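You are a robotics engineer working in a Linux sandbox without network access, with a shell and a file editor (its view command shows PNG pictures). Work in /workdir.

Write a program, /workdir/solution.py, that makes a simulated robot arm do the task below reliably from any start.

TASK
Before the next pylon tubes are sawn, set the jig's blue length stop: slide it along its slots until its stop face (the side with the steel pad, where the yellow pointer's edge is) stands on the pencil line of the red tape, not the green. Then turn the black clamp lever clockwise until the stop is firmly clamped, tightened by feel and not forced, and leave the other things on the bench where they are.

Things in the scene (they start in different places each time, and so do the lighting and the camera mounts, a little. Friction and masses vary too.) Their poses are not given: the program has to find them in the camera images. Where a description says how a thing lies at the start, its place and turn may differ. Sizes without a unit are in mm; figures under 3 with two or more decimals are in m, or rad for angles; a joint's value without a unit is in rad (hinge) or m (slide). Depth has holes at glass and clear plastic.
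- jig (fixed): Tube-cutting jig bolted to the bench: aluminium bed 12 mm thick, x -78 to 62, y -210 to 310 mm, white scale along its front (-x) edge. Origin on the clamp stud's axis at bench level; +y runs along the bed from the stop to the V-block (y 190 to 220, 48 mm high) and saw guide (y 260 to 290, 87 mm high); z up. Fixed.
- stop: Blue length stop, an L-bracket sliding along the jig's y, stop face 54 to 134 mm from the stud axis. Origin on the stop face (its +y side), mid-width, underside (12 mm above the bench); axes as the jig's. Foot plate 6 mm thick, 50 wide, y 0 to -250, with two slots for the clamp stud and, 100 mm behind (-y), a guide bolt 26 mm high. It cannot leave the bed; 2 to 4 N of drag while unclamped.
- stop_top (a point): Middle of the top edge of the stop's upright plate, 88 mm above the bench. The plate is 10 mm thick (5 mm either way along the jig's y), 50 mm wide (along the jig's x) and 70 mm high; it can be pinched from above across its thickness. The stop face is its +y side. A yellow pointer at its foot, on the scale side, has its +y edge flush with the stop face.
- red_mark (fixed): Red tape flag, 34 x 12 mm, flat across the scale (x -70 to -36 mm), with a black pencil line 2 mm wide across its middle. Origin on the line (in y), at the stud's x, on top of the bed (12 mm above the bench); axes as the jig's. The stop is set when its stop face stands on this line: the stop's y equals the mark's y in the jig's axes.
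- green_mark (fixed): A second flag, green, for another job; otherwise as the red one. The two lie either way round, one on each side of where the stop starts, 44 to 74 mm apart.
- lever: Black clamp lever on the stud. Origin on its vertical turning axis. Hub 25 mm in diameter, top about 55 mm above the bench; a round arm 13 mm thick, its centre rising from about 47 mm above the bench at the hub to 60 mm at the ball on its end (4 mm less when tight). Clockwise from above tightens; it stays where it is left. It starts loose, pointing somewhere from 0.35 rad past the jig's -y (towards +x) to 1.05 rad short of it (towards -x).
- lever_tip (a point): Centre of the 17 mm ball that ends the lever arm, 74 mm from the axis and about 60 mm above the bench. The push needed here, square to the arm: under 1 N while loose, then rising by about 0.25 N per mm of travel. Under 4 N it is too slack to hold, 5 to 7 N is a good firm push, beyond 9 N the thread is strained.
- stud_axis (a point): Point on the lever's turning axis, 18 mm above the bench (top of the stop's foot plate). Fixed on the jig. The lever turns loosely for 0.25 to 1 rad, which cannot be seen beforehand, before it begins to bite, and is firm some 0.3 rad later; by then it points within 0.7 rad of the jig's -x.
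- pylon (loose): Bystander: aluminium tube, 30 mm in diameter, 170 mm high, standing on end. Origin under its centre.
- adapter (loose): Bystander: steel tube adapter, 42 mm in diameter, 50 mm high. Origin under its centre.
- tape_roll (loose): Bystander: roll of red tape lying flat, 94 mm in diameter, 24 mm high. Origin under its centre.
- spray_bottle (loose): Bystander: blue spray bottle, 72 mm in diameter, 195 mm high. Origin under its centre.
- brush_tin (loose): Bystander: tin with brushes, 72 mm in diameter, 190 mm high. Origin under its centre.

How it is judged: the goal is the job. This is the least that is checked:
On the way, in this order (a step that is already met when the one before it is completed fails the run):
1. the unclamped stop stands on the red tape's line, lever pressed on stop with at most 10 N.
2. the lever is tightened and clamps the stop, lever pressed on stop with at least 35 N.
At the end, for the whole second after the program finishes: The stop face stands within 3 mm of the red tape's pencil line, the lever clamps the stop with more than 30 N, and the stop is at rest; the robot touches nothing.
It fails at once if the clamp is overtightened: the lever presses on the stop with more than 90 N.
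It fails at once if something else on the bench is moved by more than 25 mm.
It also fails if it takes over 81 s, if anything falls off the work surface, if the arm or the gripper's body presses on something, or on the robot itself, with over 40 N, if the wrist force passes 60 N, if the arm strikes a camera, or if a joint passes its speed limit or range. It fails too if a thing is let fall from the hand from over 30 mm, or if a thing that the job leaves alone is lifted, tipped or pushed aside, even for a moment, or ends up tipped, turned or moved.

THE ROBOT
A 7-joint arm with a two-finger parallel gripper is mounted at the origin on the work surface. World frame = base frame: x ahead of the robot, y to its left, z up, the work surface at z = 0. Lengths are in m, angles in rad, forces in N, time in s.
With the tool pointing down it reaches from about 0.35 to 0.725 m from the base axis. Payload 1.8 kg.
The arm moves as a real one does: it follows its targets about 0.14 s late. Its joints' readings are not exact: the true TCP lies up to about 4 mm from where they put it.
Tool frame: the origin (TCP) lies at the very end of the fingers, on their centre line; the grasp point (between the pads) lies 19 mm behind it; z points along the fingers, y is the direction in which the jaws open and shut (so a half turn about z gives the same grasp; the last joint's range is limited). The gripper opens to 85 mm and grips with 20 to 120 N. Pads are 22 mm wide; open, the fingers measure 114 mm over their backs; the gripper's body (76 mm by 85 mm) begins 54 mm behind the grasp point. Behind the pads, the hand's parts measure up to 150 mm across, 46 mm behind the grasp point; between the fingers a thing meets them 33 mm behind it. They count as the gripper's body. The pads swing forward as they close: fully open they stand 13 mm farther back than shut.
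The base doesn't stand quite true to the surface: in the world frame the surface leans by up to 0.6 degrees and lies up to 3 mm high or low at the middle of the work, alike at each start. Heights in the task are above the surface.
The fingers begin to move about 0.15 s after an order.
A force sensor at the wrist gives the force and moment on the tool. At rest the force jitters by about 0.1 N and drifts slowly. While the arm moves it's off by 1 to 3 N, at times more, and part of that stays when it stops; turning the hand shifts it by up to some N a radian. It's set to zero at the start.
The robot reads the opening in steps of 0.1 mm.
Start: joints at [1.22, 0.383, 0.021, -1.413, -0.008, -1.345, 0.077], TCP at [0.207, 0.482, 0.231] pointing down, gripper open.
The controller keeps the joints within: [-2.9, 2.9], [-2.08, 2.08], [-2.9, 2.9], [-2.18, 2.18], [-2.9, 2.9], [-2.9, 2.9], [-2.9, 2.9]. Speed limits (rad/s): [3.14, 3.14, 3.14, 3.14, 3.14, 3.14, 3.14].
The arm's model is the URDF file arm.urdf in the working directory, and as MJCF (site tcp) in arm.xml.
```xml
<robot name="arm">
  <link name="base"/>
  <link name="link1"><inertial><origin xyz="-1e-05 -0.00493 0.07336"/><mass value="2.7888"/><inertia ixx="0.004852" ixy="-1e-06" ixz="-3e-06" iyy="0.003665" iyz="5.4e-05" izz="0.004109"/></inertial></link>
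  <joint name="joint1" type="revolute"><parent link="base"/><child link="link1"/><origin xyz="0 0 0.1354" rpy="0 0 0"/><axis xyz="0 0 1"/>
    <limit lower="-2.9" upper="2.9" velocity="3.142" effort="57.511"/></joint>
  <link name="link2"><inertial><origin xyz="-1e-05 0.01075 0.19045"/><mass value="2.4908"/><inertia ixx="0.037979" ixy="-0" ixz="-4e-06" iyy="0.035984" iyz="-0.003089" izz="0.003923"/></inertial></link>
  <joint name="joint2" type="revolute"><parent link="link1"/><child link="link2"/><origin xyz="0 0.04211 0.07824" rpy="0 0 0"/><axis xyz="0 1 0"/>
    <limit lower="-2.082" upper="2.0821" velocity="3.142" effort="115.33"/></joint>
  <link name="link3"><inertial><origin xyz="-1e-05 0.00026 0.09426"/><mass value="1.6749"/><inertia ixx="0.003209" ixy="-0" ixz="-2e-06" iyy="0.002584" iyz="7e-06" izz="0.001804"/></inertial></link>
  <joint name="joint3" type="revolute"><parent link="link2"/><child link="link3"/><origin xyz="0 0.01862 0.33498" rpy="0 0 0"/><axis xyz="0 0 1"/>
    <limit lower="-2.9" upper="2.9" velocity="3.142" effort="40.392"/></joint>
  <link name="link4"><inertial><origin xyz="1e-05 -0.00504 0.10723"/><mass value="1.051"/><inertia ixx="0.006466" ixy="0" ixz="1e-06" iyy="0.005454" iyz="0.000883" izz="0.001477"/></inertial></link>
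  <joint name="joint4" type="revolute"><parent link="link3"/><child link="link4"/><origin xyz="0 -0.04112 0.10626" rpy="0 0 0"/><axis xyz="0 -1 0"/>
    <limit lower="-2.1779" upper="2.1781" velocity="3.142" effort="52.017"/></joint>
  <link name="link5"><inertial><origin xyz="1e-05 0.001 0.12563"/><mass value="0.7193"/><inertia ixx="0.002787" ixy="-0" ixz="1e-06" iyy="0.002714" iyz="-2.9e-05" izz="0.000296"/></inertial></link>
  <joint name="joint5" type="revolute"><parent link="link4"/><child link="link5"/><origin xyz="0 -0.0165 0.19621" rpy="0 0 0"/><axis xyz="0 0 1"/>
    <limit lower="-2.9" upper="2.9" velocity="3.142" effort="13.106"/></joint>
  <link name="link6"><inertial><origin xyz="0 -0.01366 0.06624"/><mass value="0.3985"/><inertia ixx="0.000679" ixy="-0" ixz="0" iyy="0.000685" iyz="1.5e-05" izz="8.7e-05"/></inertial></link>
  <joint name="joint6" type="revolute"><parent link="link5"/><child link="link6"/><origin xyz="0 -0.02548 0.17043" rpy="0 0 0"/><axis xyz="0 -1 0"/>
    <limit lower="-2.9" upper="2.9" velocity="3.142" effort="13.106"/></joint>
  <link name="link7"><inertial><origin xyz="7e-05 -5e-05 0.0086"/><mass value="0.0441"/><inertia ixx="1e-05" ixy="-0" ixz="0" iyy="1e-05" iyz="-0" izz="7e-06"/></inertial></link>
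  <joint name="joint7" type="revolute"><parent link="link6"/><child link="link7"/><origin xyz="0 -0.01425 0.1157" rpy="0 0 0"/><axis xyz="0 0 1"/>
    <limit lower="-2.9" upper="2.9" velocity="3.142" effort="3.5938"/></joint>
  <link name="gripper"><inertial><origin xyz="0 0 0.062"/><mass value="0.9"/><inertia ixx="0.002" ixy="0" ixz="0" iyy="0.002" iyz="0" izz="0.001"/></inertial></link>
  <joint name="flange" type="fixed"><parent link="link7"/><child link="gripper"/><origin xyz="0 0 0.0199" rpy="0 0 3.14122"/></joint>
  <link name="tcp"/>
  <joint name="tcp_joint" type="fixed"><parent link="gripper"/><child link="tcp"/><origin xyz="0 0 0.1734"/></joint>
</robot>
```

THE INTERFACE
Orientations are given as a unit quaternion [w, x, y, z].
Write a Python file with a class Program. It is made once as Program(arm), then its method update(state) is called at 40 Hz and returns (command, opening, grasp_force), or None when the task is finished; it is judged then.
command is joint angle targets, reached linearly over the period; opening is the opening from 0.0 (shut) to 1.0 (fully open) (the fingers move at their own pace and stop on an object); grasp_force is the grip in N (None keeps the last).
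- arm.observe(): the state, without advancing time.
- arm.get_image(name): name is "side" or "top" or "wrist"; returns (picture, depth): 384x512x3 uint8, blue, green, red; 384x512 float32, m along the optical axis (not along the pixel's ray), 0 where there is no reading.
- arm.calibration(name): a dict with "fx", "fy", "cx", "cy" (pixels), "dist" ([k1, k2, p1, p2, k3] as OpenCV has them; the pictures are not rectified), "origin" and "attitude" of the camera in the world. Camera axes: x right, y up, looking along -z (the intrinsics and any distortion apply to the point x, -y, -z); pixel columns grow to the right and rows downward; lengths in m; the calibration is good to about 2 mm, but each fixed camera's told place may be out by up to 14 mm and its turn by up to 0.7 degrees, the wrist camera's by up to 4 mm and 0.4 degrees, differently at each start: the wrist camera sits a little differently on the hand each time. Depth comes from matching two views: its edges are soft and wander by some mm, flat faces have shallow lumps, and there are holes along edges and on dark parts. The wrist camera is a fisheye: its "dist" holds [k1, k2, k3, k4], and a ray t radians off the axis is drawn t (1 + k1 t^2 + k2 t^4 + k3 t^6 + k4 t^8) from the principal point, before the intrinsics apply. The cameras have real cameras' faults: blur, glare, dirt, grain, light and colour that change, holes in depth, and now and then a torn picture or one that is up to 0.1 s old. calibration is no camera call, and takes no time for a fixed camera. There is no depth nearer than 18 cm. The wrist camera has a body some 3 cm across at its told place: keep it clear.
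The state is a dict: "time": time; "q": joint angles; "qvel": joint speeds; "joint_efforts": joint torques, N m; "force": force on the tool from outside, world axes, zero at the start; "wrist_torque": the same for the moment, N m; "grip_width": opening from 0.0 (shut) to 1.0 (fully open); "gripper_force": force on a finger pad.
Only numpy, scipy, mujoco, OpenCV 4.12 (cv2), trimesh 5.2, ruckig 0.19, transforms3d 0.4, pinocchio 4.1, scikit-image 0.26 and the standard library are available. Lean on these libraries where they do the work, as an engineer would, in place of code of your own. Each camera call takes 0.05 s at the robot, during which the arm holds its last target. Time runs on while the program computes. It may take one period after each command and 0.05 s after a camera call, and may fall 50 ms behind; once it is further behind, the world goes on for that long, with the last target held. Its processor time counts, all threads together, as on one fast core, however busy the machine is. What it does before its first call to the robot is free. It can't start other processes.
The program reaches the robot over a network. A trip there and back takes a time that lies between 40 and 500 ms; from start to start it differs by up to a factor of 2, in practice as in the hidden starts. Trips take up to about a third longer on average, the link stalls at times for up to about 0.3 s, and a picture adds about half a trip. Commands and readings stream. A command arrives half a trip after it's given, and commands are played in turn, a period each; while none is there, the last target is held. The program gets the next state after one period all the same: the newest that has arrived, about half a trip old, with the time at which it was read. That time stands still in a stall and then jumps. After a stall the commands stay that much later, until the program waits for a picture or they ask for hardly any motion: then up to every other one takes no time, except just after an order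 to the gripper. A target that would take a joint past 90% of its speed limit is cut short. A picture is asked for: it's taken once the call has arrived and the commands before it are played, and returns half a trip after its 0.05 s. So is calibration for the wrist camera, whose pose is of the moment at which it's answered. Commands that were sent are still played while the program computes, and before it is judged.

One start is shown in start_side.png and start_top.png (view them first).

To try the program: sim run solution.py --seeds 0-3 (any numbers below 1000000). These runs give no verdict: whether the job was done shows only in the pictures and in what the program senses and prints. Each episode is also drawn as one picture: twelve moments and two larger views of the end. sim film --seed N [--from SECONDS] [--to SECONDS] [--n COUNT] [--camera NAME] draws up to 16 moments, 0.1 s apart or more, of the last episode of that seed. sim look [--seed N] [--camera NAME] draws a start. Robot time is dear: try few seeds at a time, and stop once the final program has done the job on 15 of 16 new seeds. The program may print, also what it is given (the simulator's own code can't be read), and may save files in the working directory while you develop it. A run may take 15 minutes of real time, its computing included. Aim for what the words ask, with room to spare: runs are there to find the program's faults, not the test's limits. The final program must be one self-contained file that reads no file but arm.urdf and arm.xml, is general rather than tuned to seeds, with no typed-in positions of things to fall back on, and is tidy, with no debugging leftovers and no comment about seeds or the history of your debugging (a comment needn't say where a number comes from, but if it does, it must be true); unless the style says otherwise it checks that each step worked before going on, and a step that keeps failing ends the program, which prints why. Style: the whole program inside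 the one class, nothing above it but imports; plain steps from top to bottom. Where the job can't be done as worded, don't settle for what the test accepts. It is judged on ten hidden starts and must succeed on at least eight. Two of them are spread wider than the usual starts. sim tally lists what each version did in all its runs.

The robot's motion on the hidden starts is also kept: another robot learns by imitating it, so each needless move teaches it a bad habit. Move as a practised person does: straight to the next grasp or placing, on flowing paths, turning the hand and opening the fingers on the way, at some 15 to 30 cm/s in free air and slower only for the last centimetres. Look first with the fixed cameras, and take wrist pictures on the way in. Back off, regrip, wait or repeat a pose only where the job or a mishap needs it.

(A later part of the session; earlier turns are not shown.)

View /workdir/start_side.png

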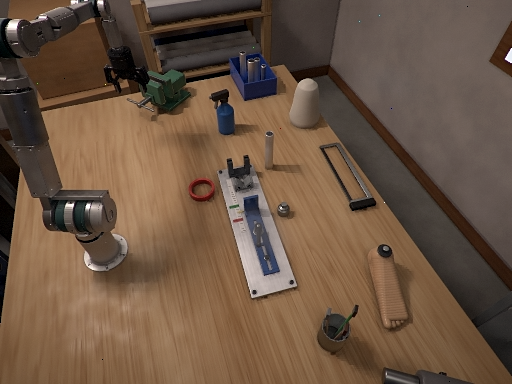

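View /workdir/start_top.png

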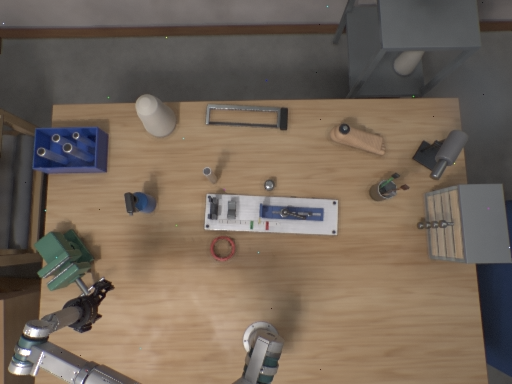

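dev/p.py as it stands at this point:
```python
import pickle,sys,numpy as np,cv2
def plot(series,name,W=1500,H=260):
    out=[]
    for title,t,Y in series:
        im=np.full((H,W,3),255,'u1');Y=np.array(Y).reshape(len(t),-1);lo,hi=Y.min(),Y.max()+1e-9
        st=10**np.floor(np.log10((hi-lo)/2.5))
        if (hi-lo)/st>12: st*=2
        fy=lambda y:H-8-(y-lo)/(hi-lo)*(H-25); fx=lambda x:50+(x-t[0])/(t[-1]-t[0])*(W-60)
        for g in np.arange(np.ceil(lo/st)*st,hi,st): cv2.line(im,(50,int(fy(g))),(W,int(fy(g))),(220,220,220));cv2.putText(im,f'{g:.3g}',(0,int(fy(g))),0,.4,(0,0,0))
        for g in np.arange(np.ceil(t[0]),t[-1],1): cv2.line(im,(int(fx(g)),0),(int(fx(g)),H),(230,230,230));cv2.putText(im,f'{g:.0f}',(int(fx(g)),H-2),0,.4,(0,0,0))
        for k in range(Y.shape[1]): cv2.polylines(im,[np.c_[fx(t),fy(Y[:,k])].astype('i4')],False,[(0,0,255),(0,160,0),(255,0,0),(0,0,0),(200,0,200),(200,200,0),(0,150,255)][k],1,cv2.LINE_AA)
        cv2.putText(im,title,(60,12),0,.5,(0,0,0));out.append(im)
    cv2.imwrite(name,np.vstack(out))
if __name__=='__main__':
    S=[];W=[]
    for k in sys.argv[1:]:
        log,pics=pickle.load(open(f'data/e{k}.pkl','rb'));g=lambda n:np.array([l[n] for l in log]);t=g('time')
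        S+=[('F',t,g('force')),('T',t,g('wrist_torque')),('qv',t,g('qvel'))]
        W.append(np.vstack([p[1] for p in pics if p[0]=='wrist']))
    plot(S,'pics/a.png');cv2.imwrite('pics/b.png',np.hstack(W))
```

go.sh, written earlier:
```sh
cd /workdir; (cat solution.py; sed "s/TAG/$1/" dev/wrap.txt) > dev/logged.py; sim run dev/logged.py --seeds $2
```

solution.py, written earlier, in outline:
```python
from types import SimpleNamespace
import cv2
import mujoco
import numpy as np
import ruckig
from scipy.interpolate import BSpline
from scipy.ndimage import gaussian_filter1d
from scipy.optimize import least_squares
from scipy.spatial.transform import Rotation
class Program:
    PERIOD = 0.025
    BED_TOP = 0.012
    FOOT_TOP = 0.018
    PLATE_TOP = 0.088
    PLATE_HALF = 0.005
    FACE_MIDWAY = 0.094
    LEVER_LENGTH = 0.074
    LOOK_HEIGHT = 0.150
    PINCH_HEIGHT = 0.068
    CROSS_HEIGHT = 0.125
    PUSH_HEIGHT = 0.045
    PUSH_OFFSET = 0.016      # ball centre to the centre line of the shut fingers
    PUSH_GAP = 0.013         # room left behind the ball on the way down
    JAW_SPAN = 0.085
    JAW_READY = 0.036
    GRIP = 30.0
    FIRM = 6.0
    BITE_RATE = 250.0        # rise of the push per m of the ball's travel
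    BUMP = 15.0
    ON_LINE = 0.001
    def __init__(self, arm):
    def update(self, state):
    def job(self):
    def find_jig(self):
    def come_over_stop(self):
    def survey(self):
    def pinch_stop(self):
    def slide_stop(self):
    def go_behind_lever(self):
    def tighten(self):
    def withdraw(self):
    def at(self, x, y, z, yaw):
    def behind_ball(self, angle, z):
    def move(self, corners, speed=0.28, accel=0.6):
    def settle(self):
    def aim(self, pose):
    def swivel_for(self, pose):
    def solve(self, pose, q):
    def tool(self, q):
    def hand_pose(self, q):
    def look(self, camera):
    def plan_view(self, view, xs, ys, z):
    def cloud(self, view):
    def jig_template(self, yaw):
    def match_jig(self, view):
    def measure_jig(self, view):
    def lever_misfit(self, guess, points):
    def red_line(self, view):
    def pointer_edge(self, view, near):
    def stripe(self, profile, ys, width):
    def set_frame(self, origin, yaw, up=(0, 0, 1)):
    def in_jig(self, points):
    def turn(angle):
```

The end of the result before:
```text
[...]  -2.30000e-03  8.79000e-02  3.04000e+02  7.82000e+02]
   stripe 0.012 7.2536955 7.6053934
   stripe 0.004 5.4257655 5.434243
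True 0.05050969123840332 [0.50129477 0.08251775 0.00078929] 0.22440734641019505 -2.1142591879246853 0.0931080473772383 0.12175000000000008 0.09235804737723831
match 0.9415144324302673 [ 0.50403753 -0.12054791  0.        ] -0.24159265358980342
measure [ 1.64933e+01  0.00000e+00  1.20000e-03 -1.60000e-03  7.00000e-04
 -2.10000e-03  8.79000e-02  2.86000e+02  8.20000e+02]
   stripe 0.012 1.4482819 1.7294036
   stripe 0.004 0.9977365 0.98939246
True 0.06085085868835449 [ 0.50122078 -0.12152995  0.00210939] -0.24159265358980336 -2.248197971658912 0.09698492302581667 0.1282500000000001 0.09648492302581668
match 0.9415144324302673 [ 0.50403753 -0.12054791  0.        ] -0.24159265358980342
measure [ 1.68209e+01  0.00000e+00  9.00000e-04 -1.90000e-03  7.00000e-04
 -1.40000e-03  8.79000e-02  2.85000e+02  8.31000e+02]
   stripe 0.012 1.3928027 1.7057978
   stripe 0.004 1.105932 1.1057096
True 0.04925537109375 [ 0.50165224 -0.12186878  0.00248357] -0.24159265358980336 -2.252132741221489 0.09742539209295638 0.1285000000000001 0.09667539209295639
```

```bash
cd /workdir; bash dev/go.sh a 0-1
cat > dev/q.py <<'E'
import sys,glob;sys.path[:0]=['.','dev']
from solution import *; import pickle; from p import plot
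P=Program(None);S=[];W=[]
for f in sorted(glob.glob(f'data/{sys.argv[1]}*.pkl')):
    log,views,(P.origin,P.yaw,P.axes)=pickle.load(open(f,'rb'));g=lambda n:np.array([l[n] for l in log]);t=g('time')
    st=g('step');print(f,[(s,round(t[st==s][0],2)) for s in dict.fromkeys(st)],g('q')[:,6].min())
    R=np.array([P.tool(q)[1] for q in g('q')]);p=np.array([P.tool(q)[0] for q in g('q')])
    F=np.einsum('nij,ni->nj',R,g('force'));T=np.einsum('nij,ni->nj',R,g('wrist_torque'))
    S+=[(f+' F tool',t,F),('T tool',t,T),('pos',t,np.c_[np.clip(P.in_jig(p),-.1,.16),g('grip_width')*.085])]
    w=[v['picture'][80:300,100:400] for v in views if v['lens']=='wrist']; w=(w+[w[0]*0]*5)[:5]
    W.append(np.hstack(w))
plot(S,'pics/a.png');cv2.imwrite('pics/b.png',cv2.resize(np.vstack(W),None,fx=1.3,fy=1.3))
E
python dev/q.py a_
```

View /workdir/pics/a.png

View /workdir/pics/b.png

```text
seed 0: ran (17.2 s, 0.05 s of it while the program computed)
  peaks (forces smoothed over 0.04 s; joint_speed as a share of its limit): {'wrist_N': 10.84, 'joint_speed': 0.45}
  printed:
    match 0.9415144324302673 [ 0.50403753 -0.12054791  0.        ] -0.24159265358980342
    measure [ 1.16691e+01  4.00000e-03  8.00000e-04 -1.10000e-03  7.00000e-04
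     -2.70000e-03  8.79000e-02  2.84000e+02  8.89000e+02]
       stripe 0.012 3.4303997 2.7719326
       stripe 0.004 0.98222005 0.9822072
    survey [ 0.50232563 -0.12124395  0.00064214] -0.23759265358980336 -2.252380607231407 0.09696458351398798 0.1285000000000001 0.096464583513988
    pinched True 0.009257435597189697 33.67359817028046
       stripe 0.012 4.9949937 5.0005965
       stripe 0.004 2.6440866 2.2327695
    slide 0.096964583513988 0.1285000000000001 0.09646458351398801
       stripe 0.012 4.3643746 4.0483165
       stripe 0.004 2.228752 1.8865342
    slide 0.12900000000000006 0.12800000000000009 0.12625000000000006
       stripe 0.012 4.511626 4.8654923
       stripe 0.004 2.3220947 2.051086
    slide 0.13075000000000006 0.1282500000000001 0.12825000000000006
    tight 5.8132385921898955 -2.96359415300912
    saved a_502_-121
seed 1: ran (16.52 s, 0.06 s of it while the program computed)
  peaks (forces smoothed over 0.04 s; joint_speed as a share of its limit): {'wrist_N': 9.67, 'joint_speed': 0.53}
  printed:
    match 0.9349651336669922 [0.4863451  0.10308192 0.        ] 0.20840734641019498
    measure [ 1.27791e+01  2.20000e-02  6.00000e-04 -2.17000e-02  6.00000e-04
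     -2.50000e-03  8.78000e-02  3.30000e+02  8.41000e+02]
       stripe 0.012 7.5494514 7.5677104
       stripe 0.004 5.7053638 5.485675
    survey [ 0.50157605  0.08411739 -0.00117046] 0.23040734641019506 -2.1179417364552773 0.09287071278186287 0.12150000000000008 0.09212071278186289
    pinched True 0.009257435597189697 33.77374291419983
       stripe 0.012 8.773217 8.765862
       stripe 0.004 7.2414203 7.199852
    slide 0.09287071278186289 0.12100000000000008 0.0908707127818629
       stripe 0.012 9.441845 9.456294
       stripe 0.004 5.9195943 7.1821218
    slide 0.1230000000000001 0.12075000000000008 0.1102500000000001
       stripe 0.012 8.810456 8.916928
       stripe 0.004 5.995819 7.3453674
    slide 0.1335000000000001 0.12050000000000008 0.1207500000000001
    tight 5.7044726106451655 -2.7307678650944758
    saved a_502_84
seed 0 drawn, picture: /workdir/pics/film_8_0.png
seed 1 drawn, picture: /workdir/pics/film_8_1.png
2 run
data/a_502_-121.pkl [(np.str_('come_over_stop'), np.float64(0.0)), (np.str_('pinch_stop'), np.float64(3.27)), (np.str_('slide_stop'), np.float64(5.46)), (np.str_('go_behind_lever'), np.float64(8.43)), (np.str_('tighten'), np.float64(11.03)), (np.str_('withdraw'), np.float64(14.66))] -2.7242750746530957
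data/a_502_84.pkl [(np.str_('come_over_stop'), np.float64(0.0)), (np.str_('pinch_stop'), np.float64(2.71)), (np.str_('slide_stop'), np.float64(5.0)), (np.str_('go_behind_lever'), np.float64(8.27)), (np.str_('tighten'), np.float64(10.87)), (np.str_('withdraw'), np.float64(13.95))] -2.7470901101583536
```

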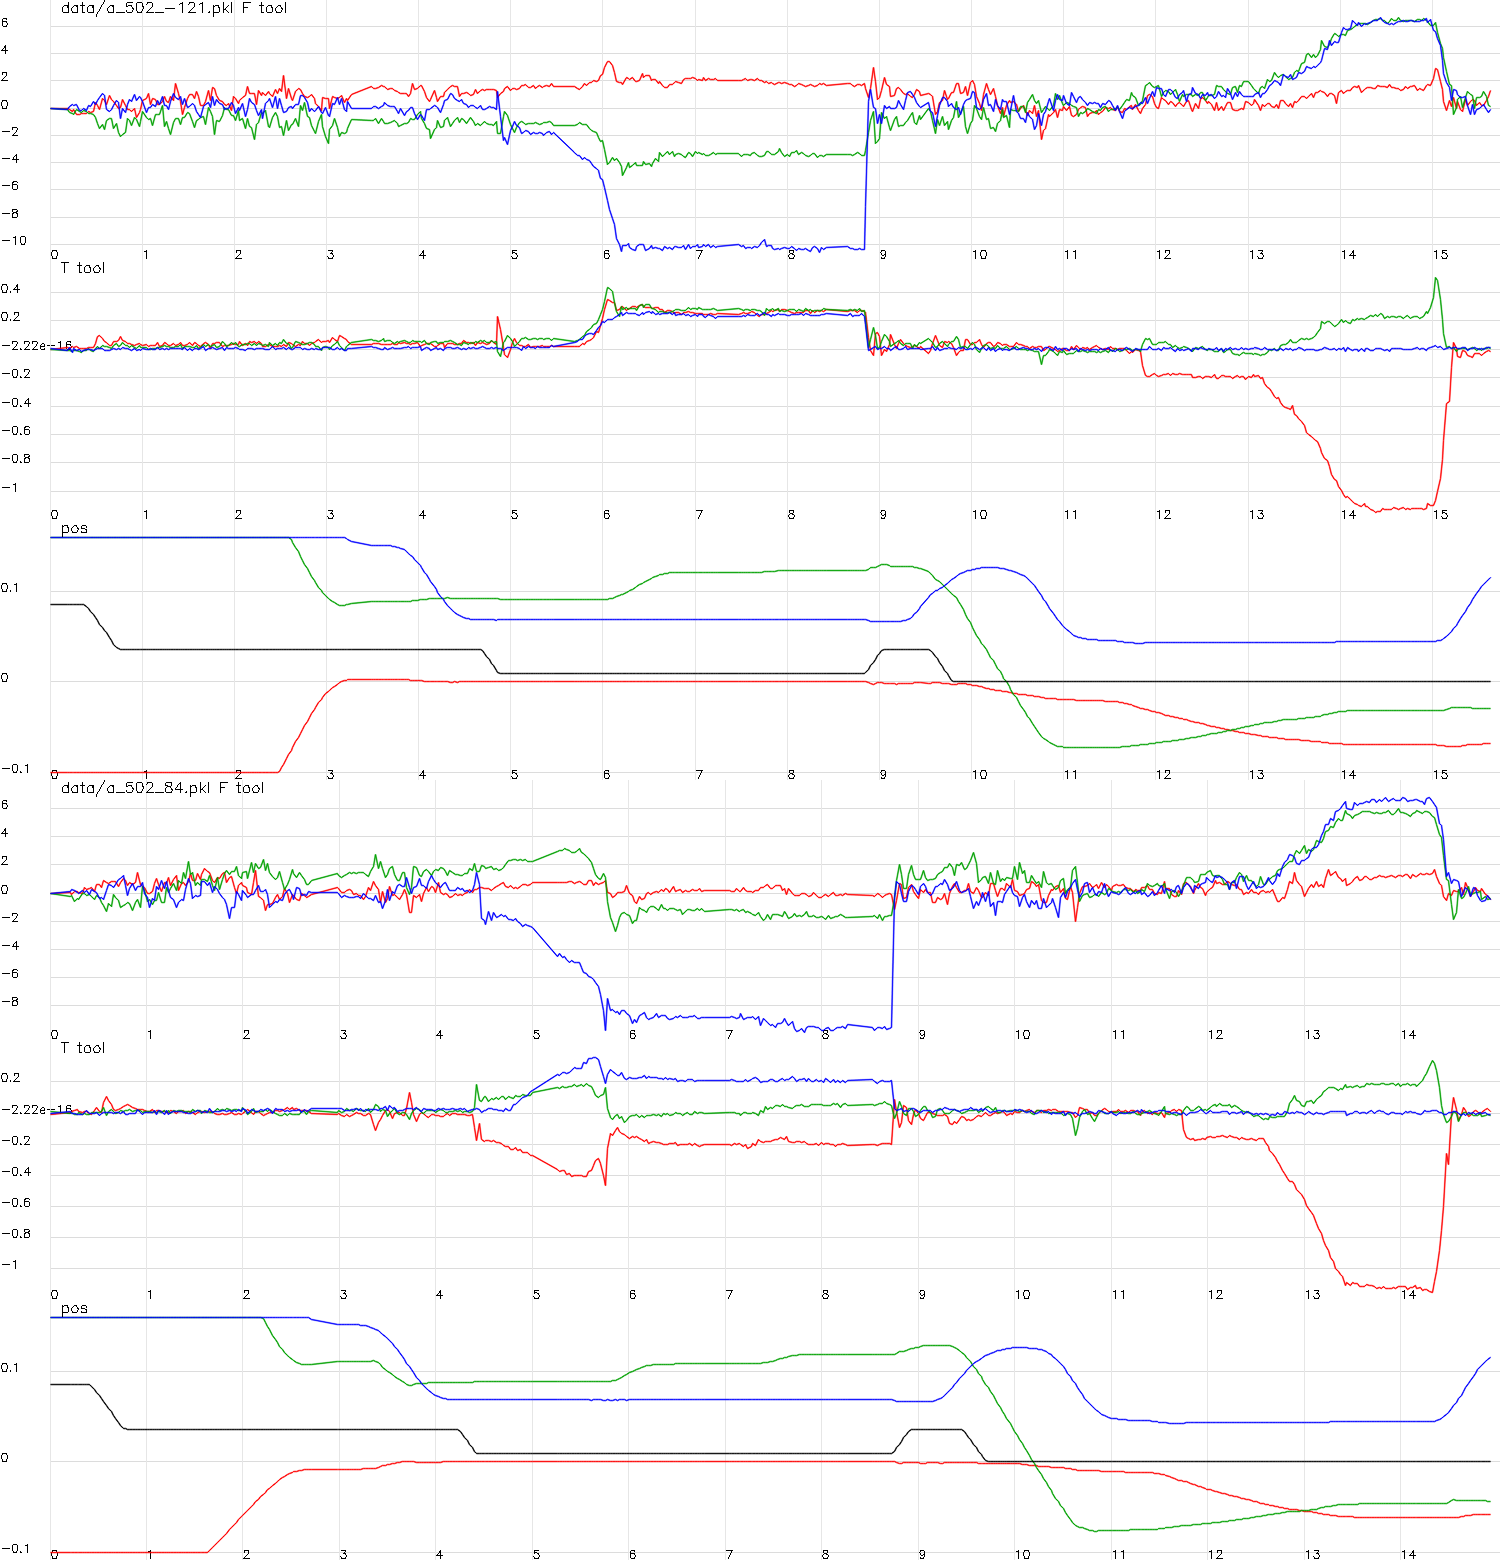

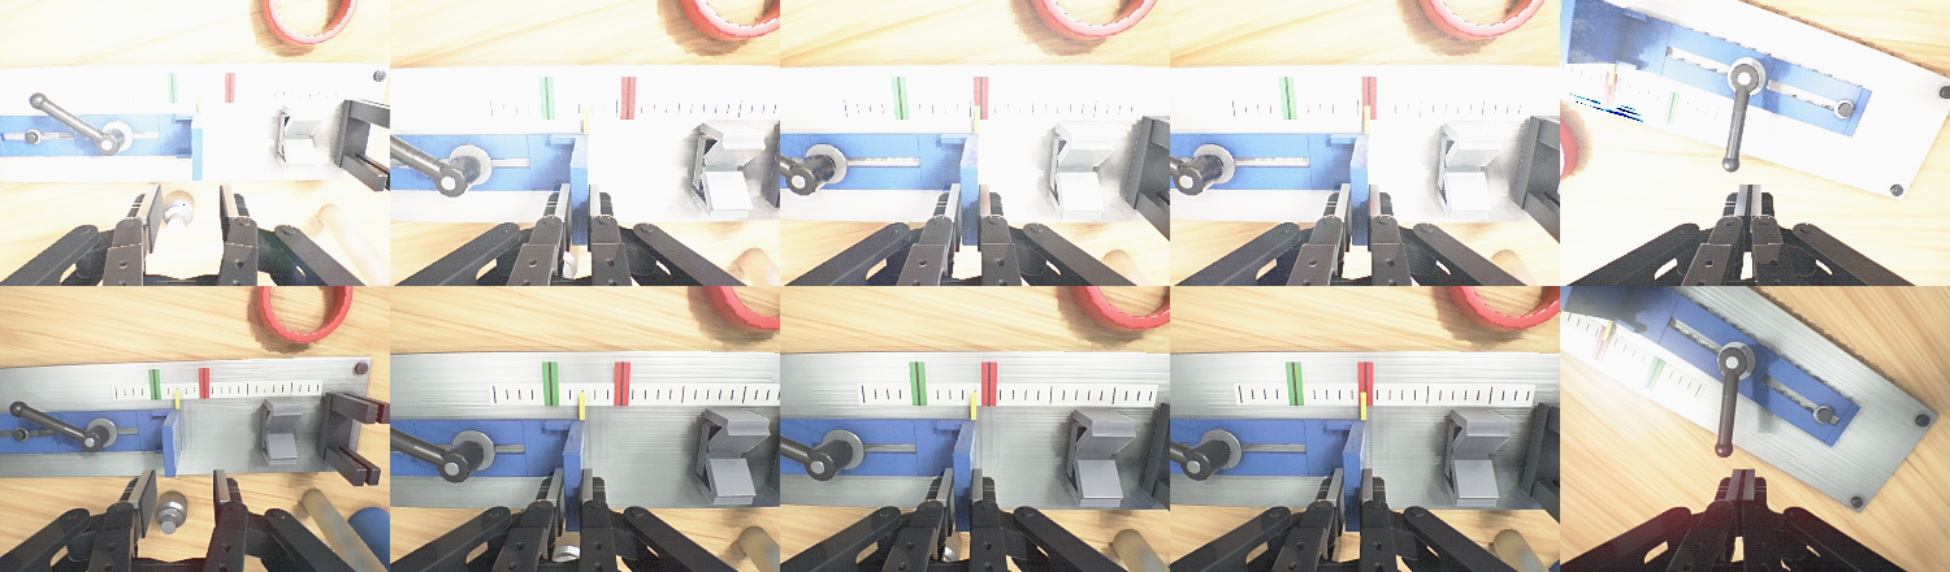

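```bash
cd /workdir; cat > dev/r.py <<'E'
import sys,glob;sys.path[:0]=['.','dev']
from solution import *; import pickle; from p import plot
P=Program(None);S=[];W=[]
for f in sorted(glob.glob(f'data/{sys.argv[1]}*.pkl')):
    log,views,(P.origin,P.yaw,P.axes)=pickle.load(open(f,'rb'));log=[l for l in log if l['time']>3.5];g=lambda n:np.array([l[n] for l in log]);t=g('time')
    R=np.array([P.tool(q)[1] for q in g('q')]);p=np.array([P.tool(q)[0] for q in g('q')])
    Rc=np.array([P.tool(q)[1] for q in g('cmd')]);pc=np.array([P.tool(q)[0] for q in g('cmd')])
    S+=[(f+' dq',t,np.clip(g('q')-g('cmd'),-.04,.04)),('dp jig',t,np.clip((p-pc)@P.axes*1e3,-15,15)),('drot',t,np.clip(Rotation.from_matrix(R@Rc.transpose(0,2,1)).as_rotvec()@P.axes,-.04,.04)),('eff',t,np.clip(g('joint_efforts')-g('joint_efforts')[40],-5,5))]
plot(S,'pics/a.png',H=240)
E
python dev/r.py a_
```

View /workdir/pics/a.png

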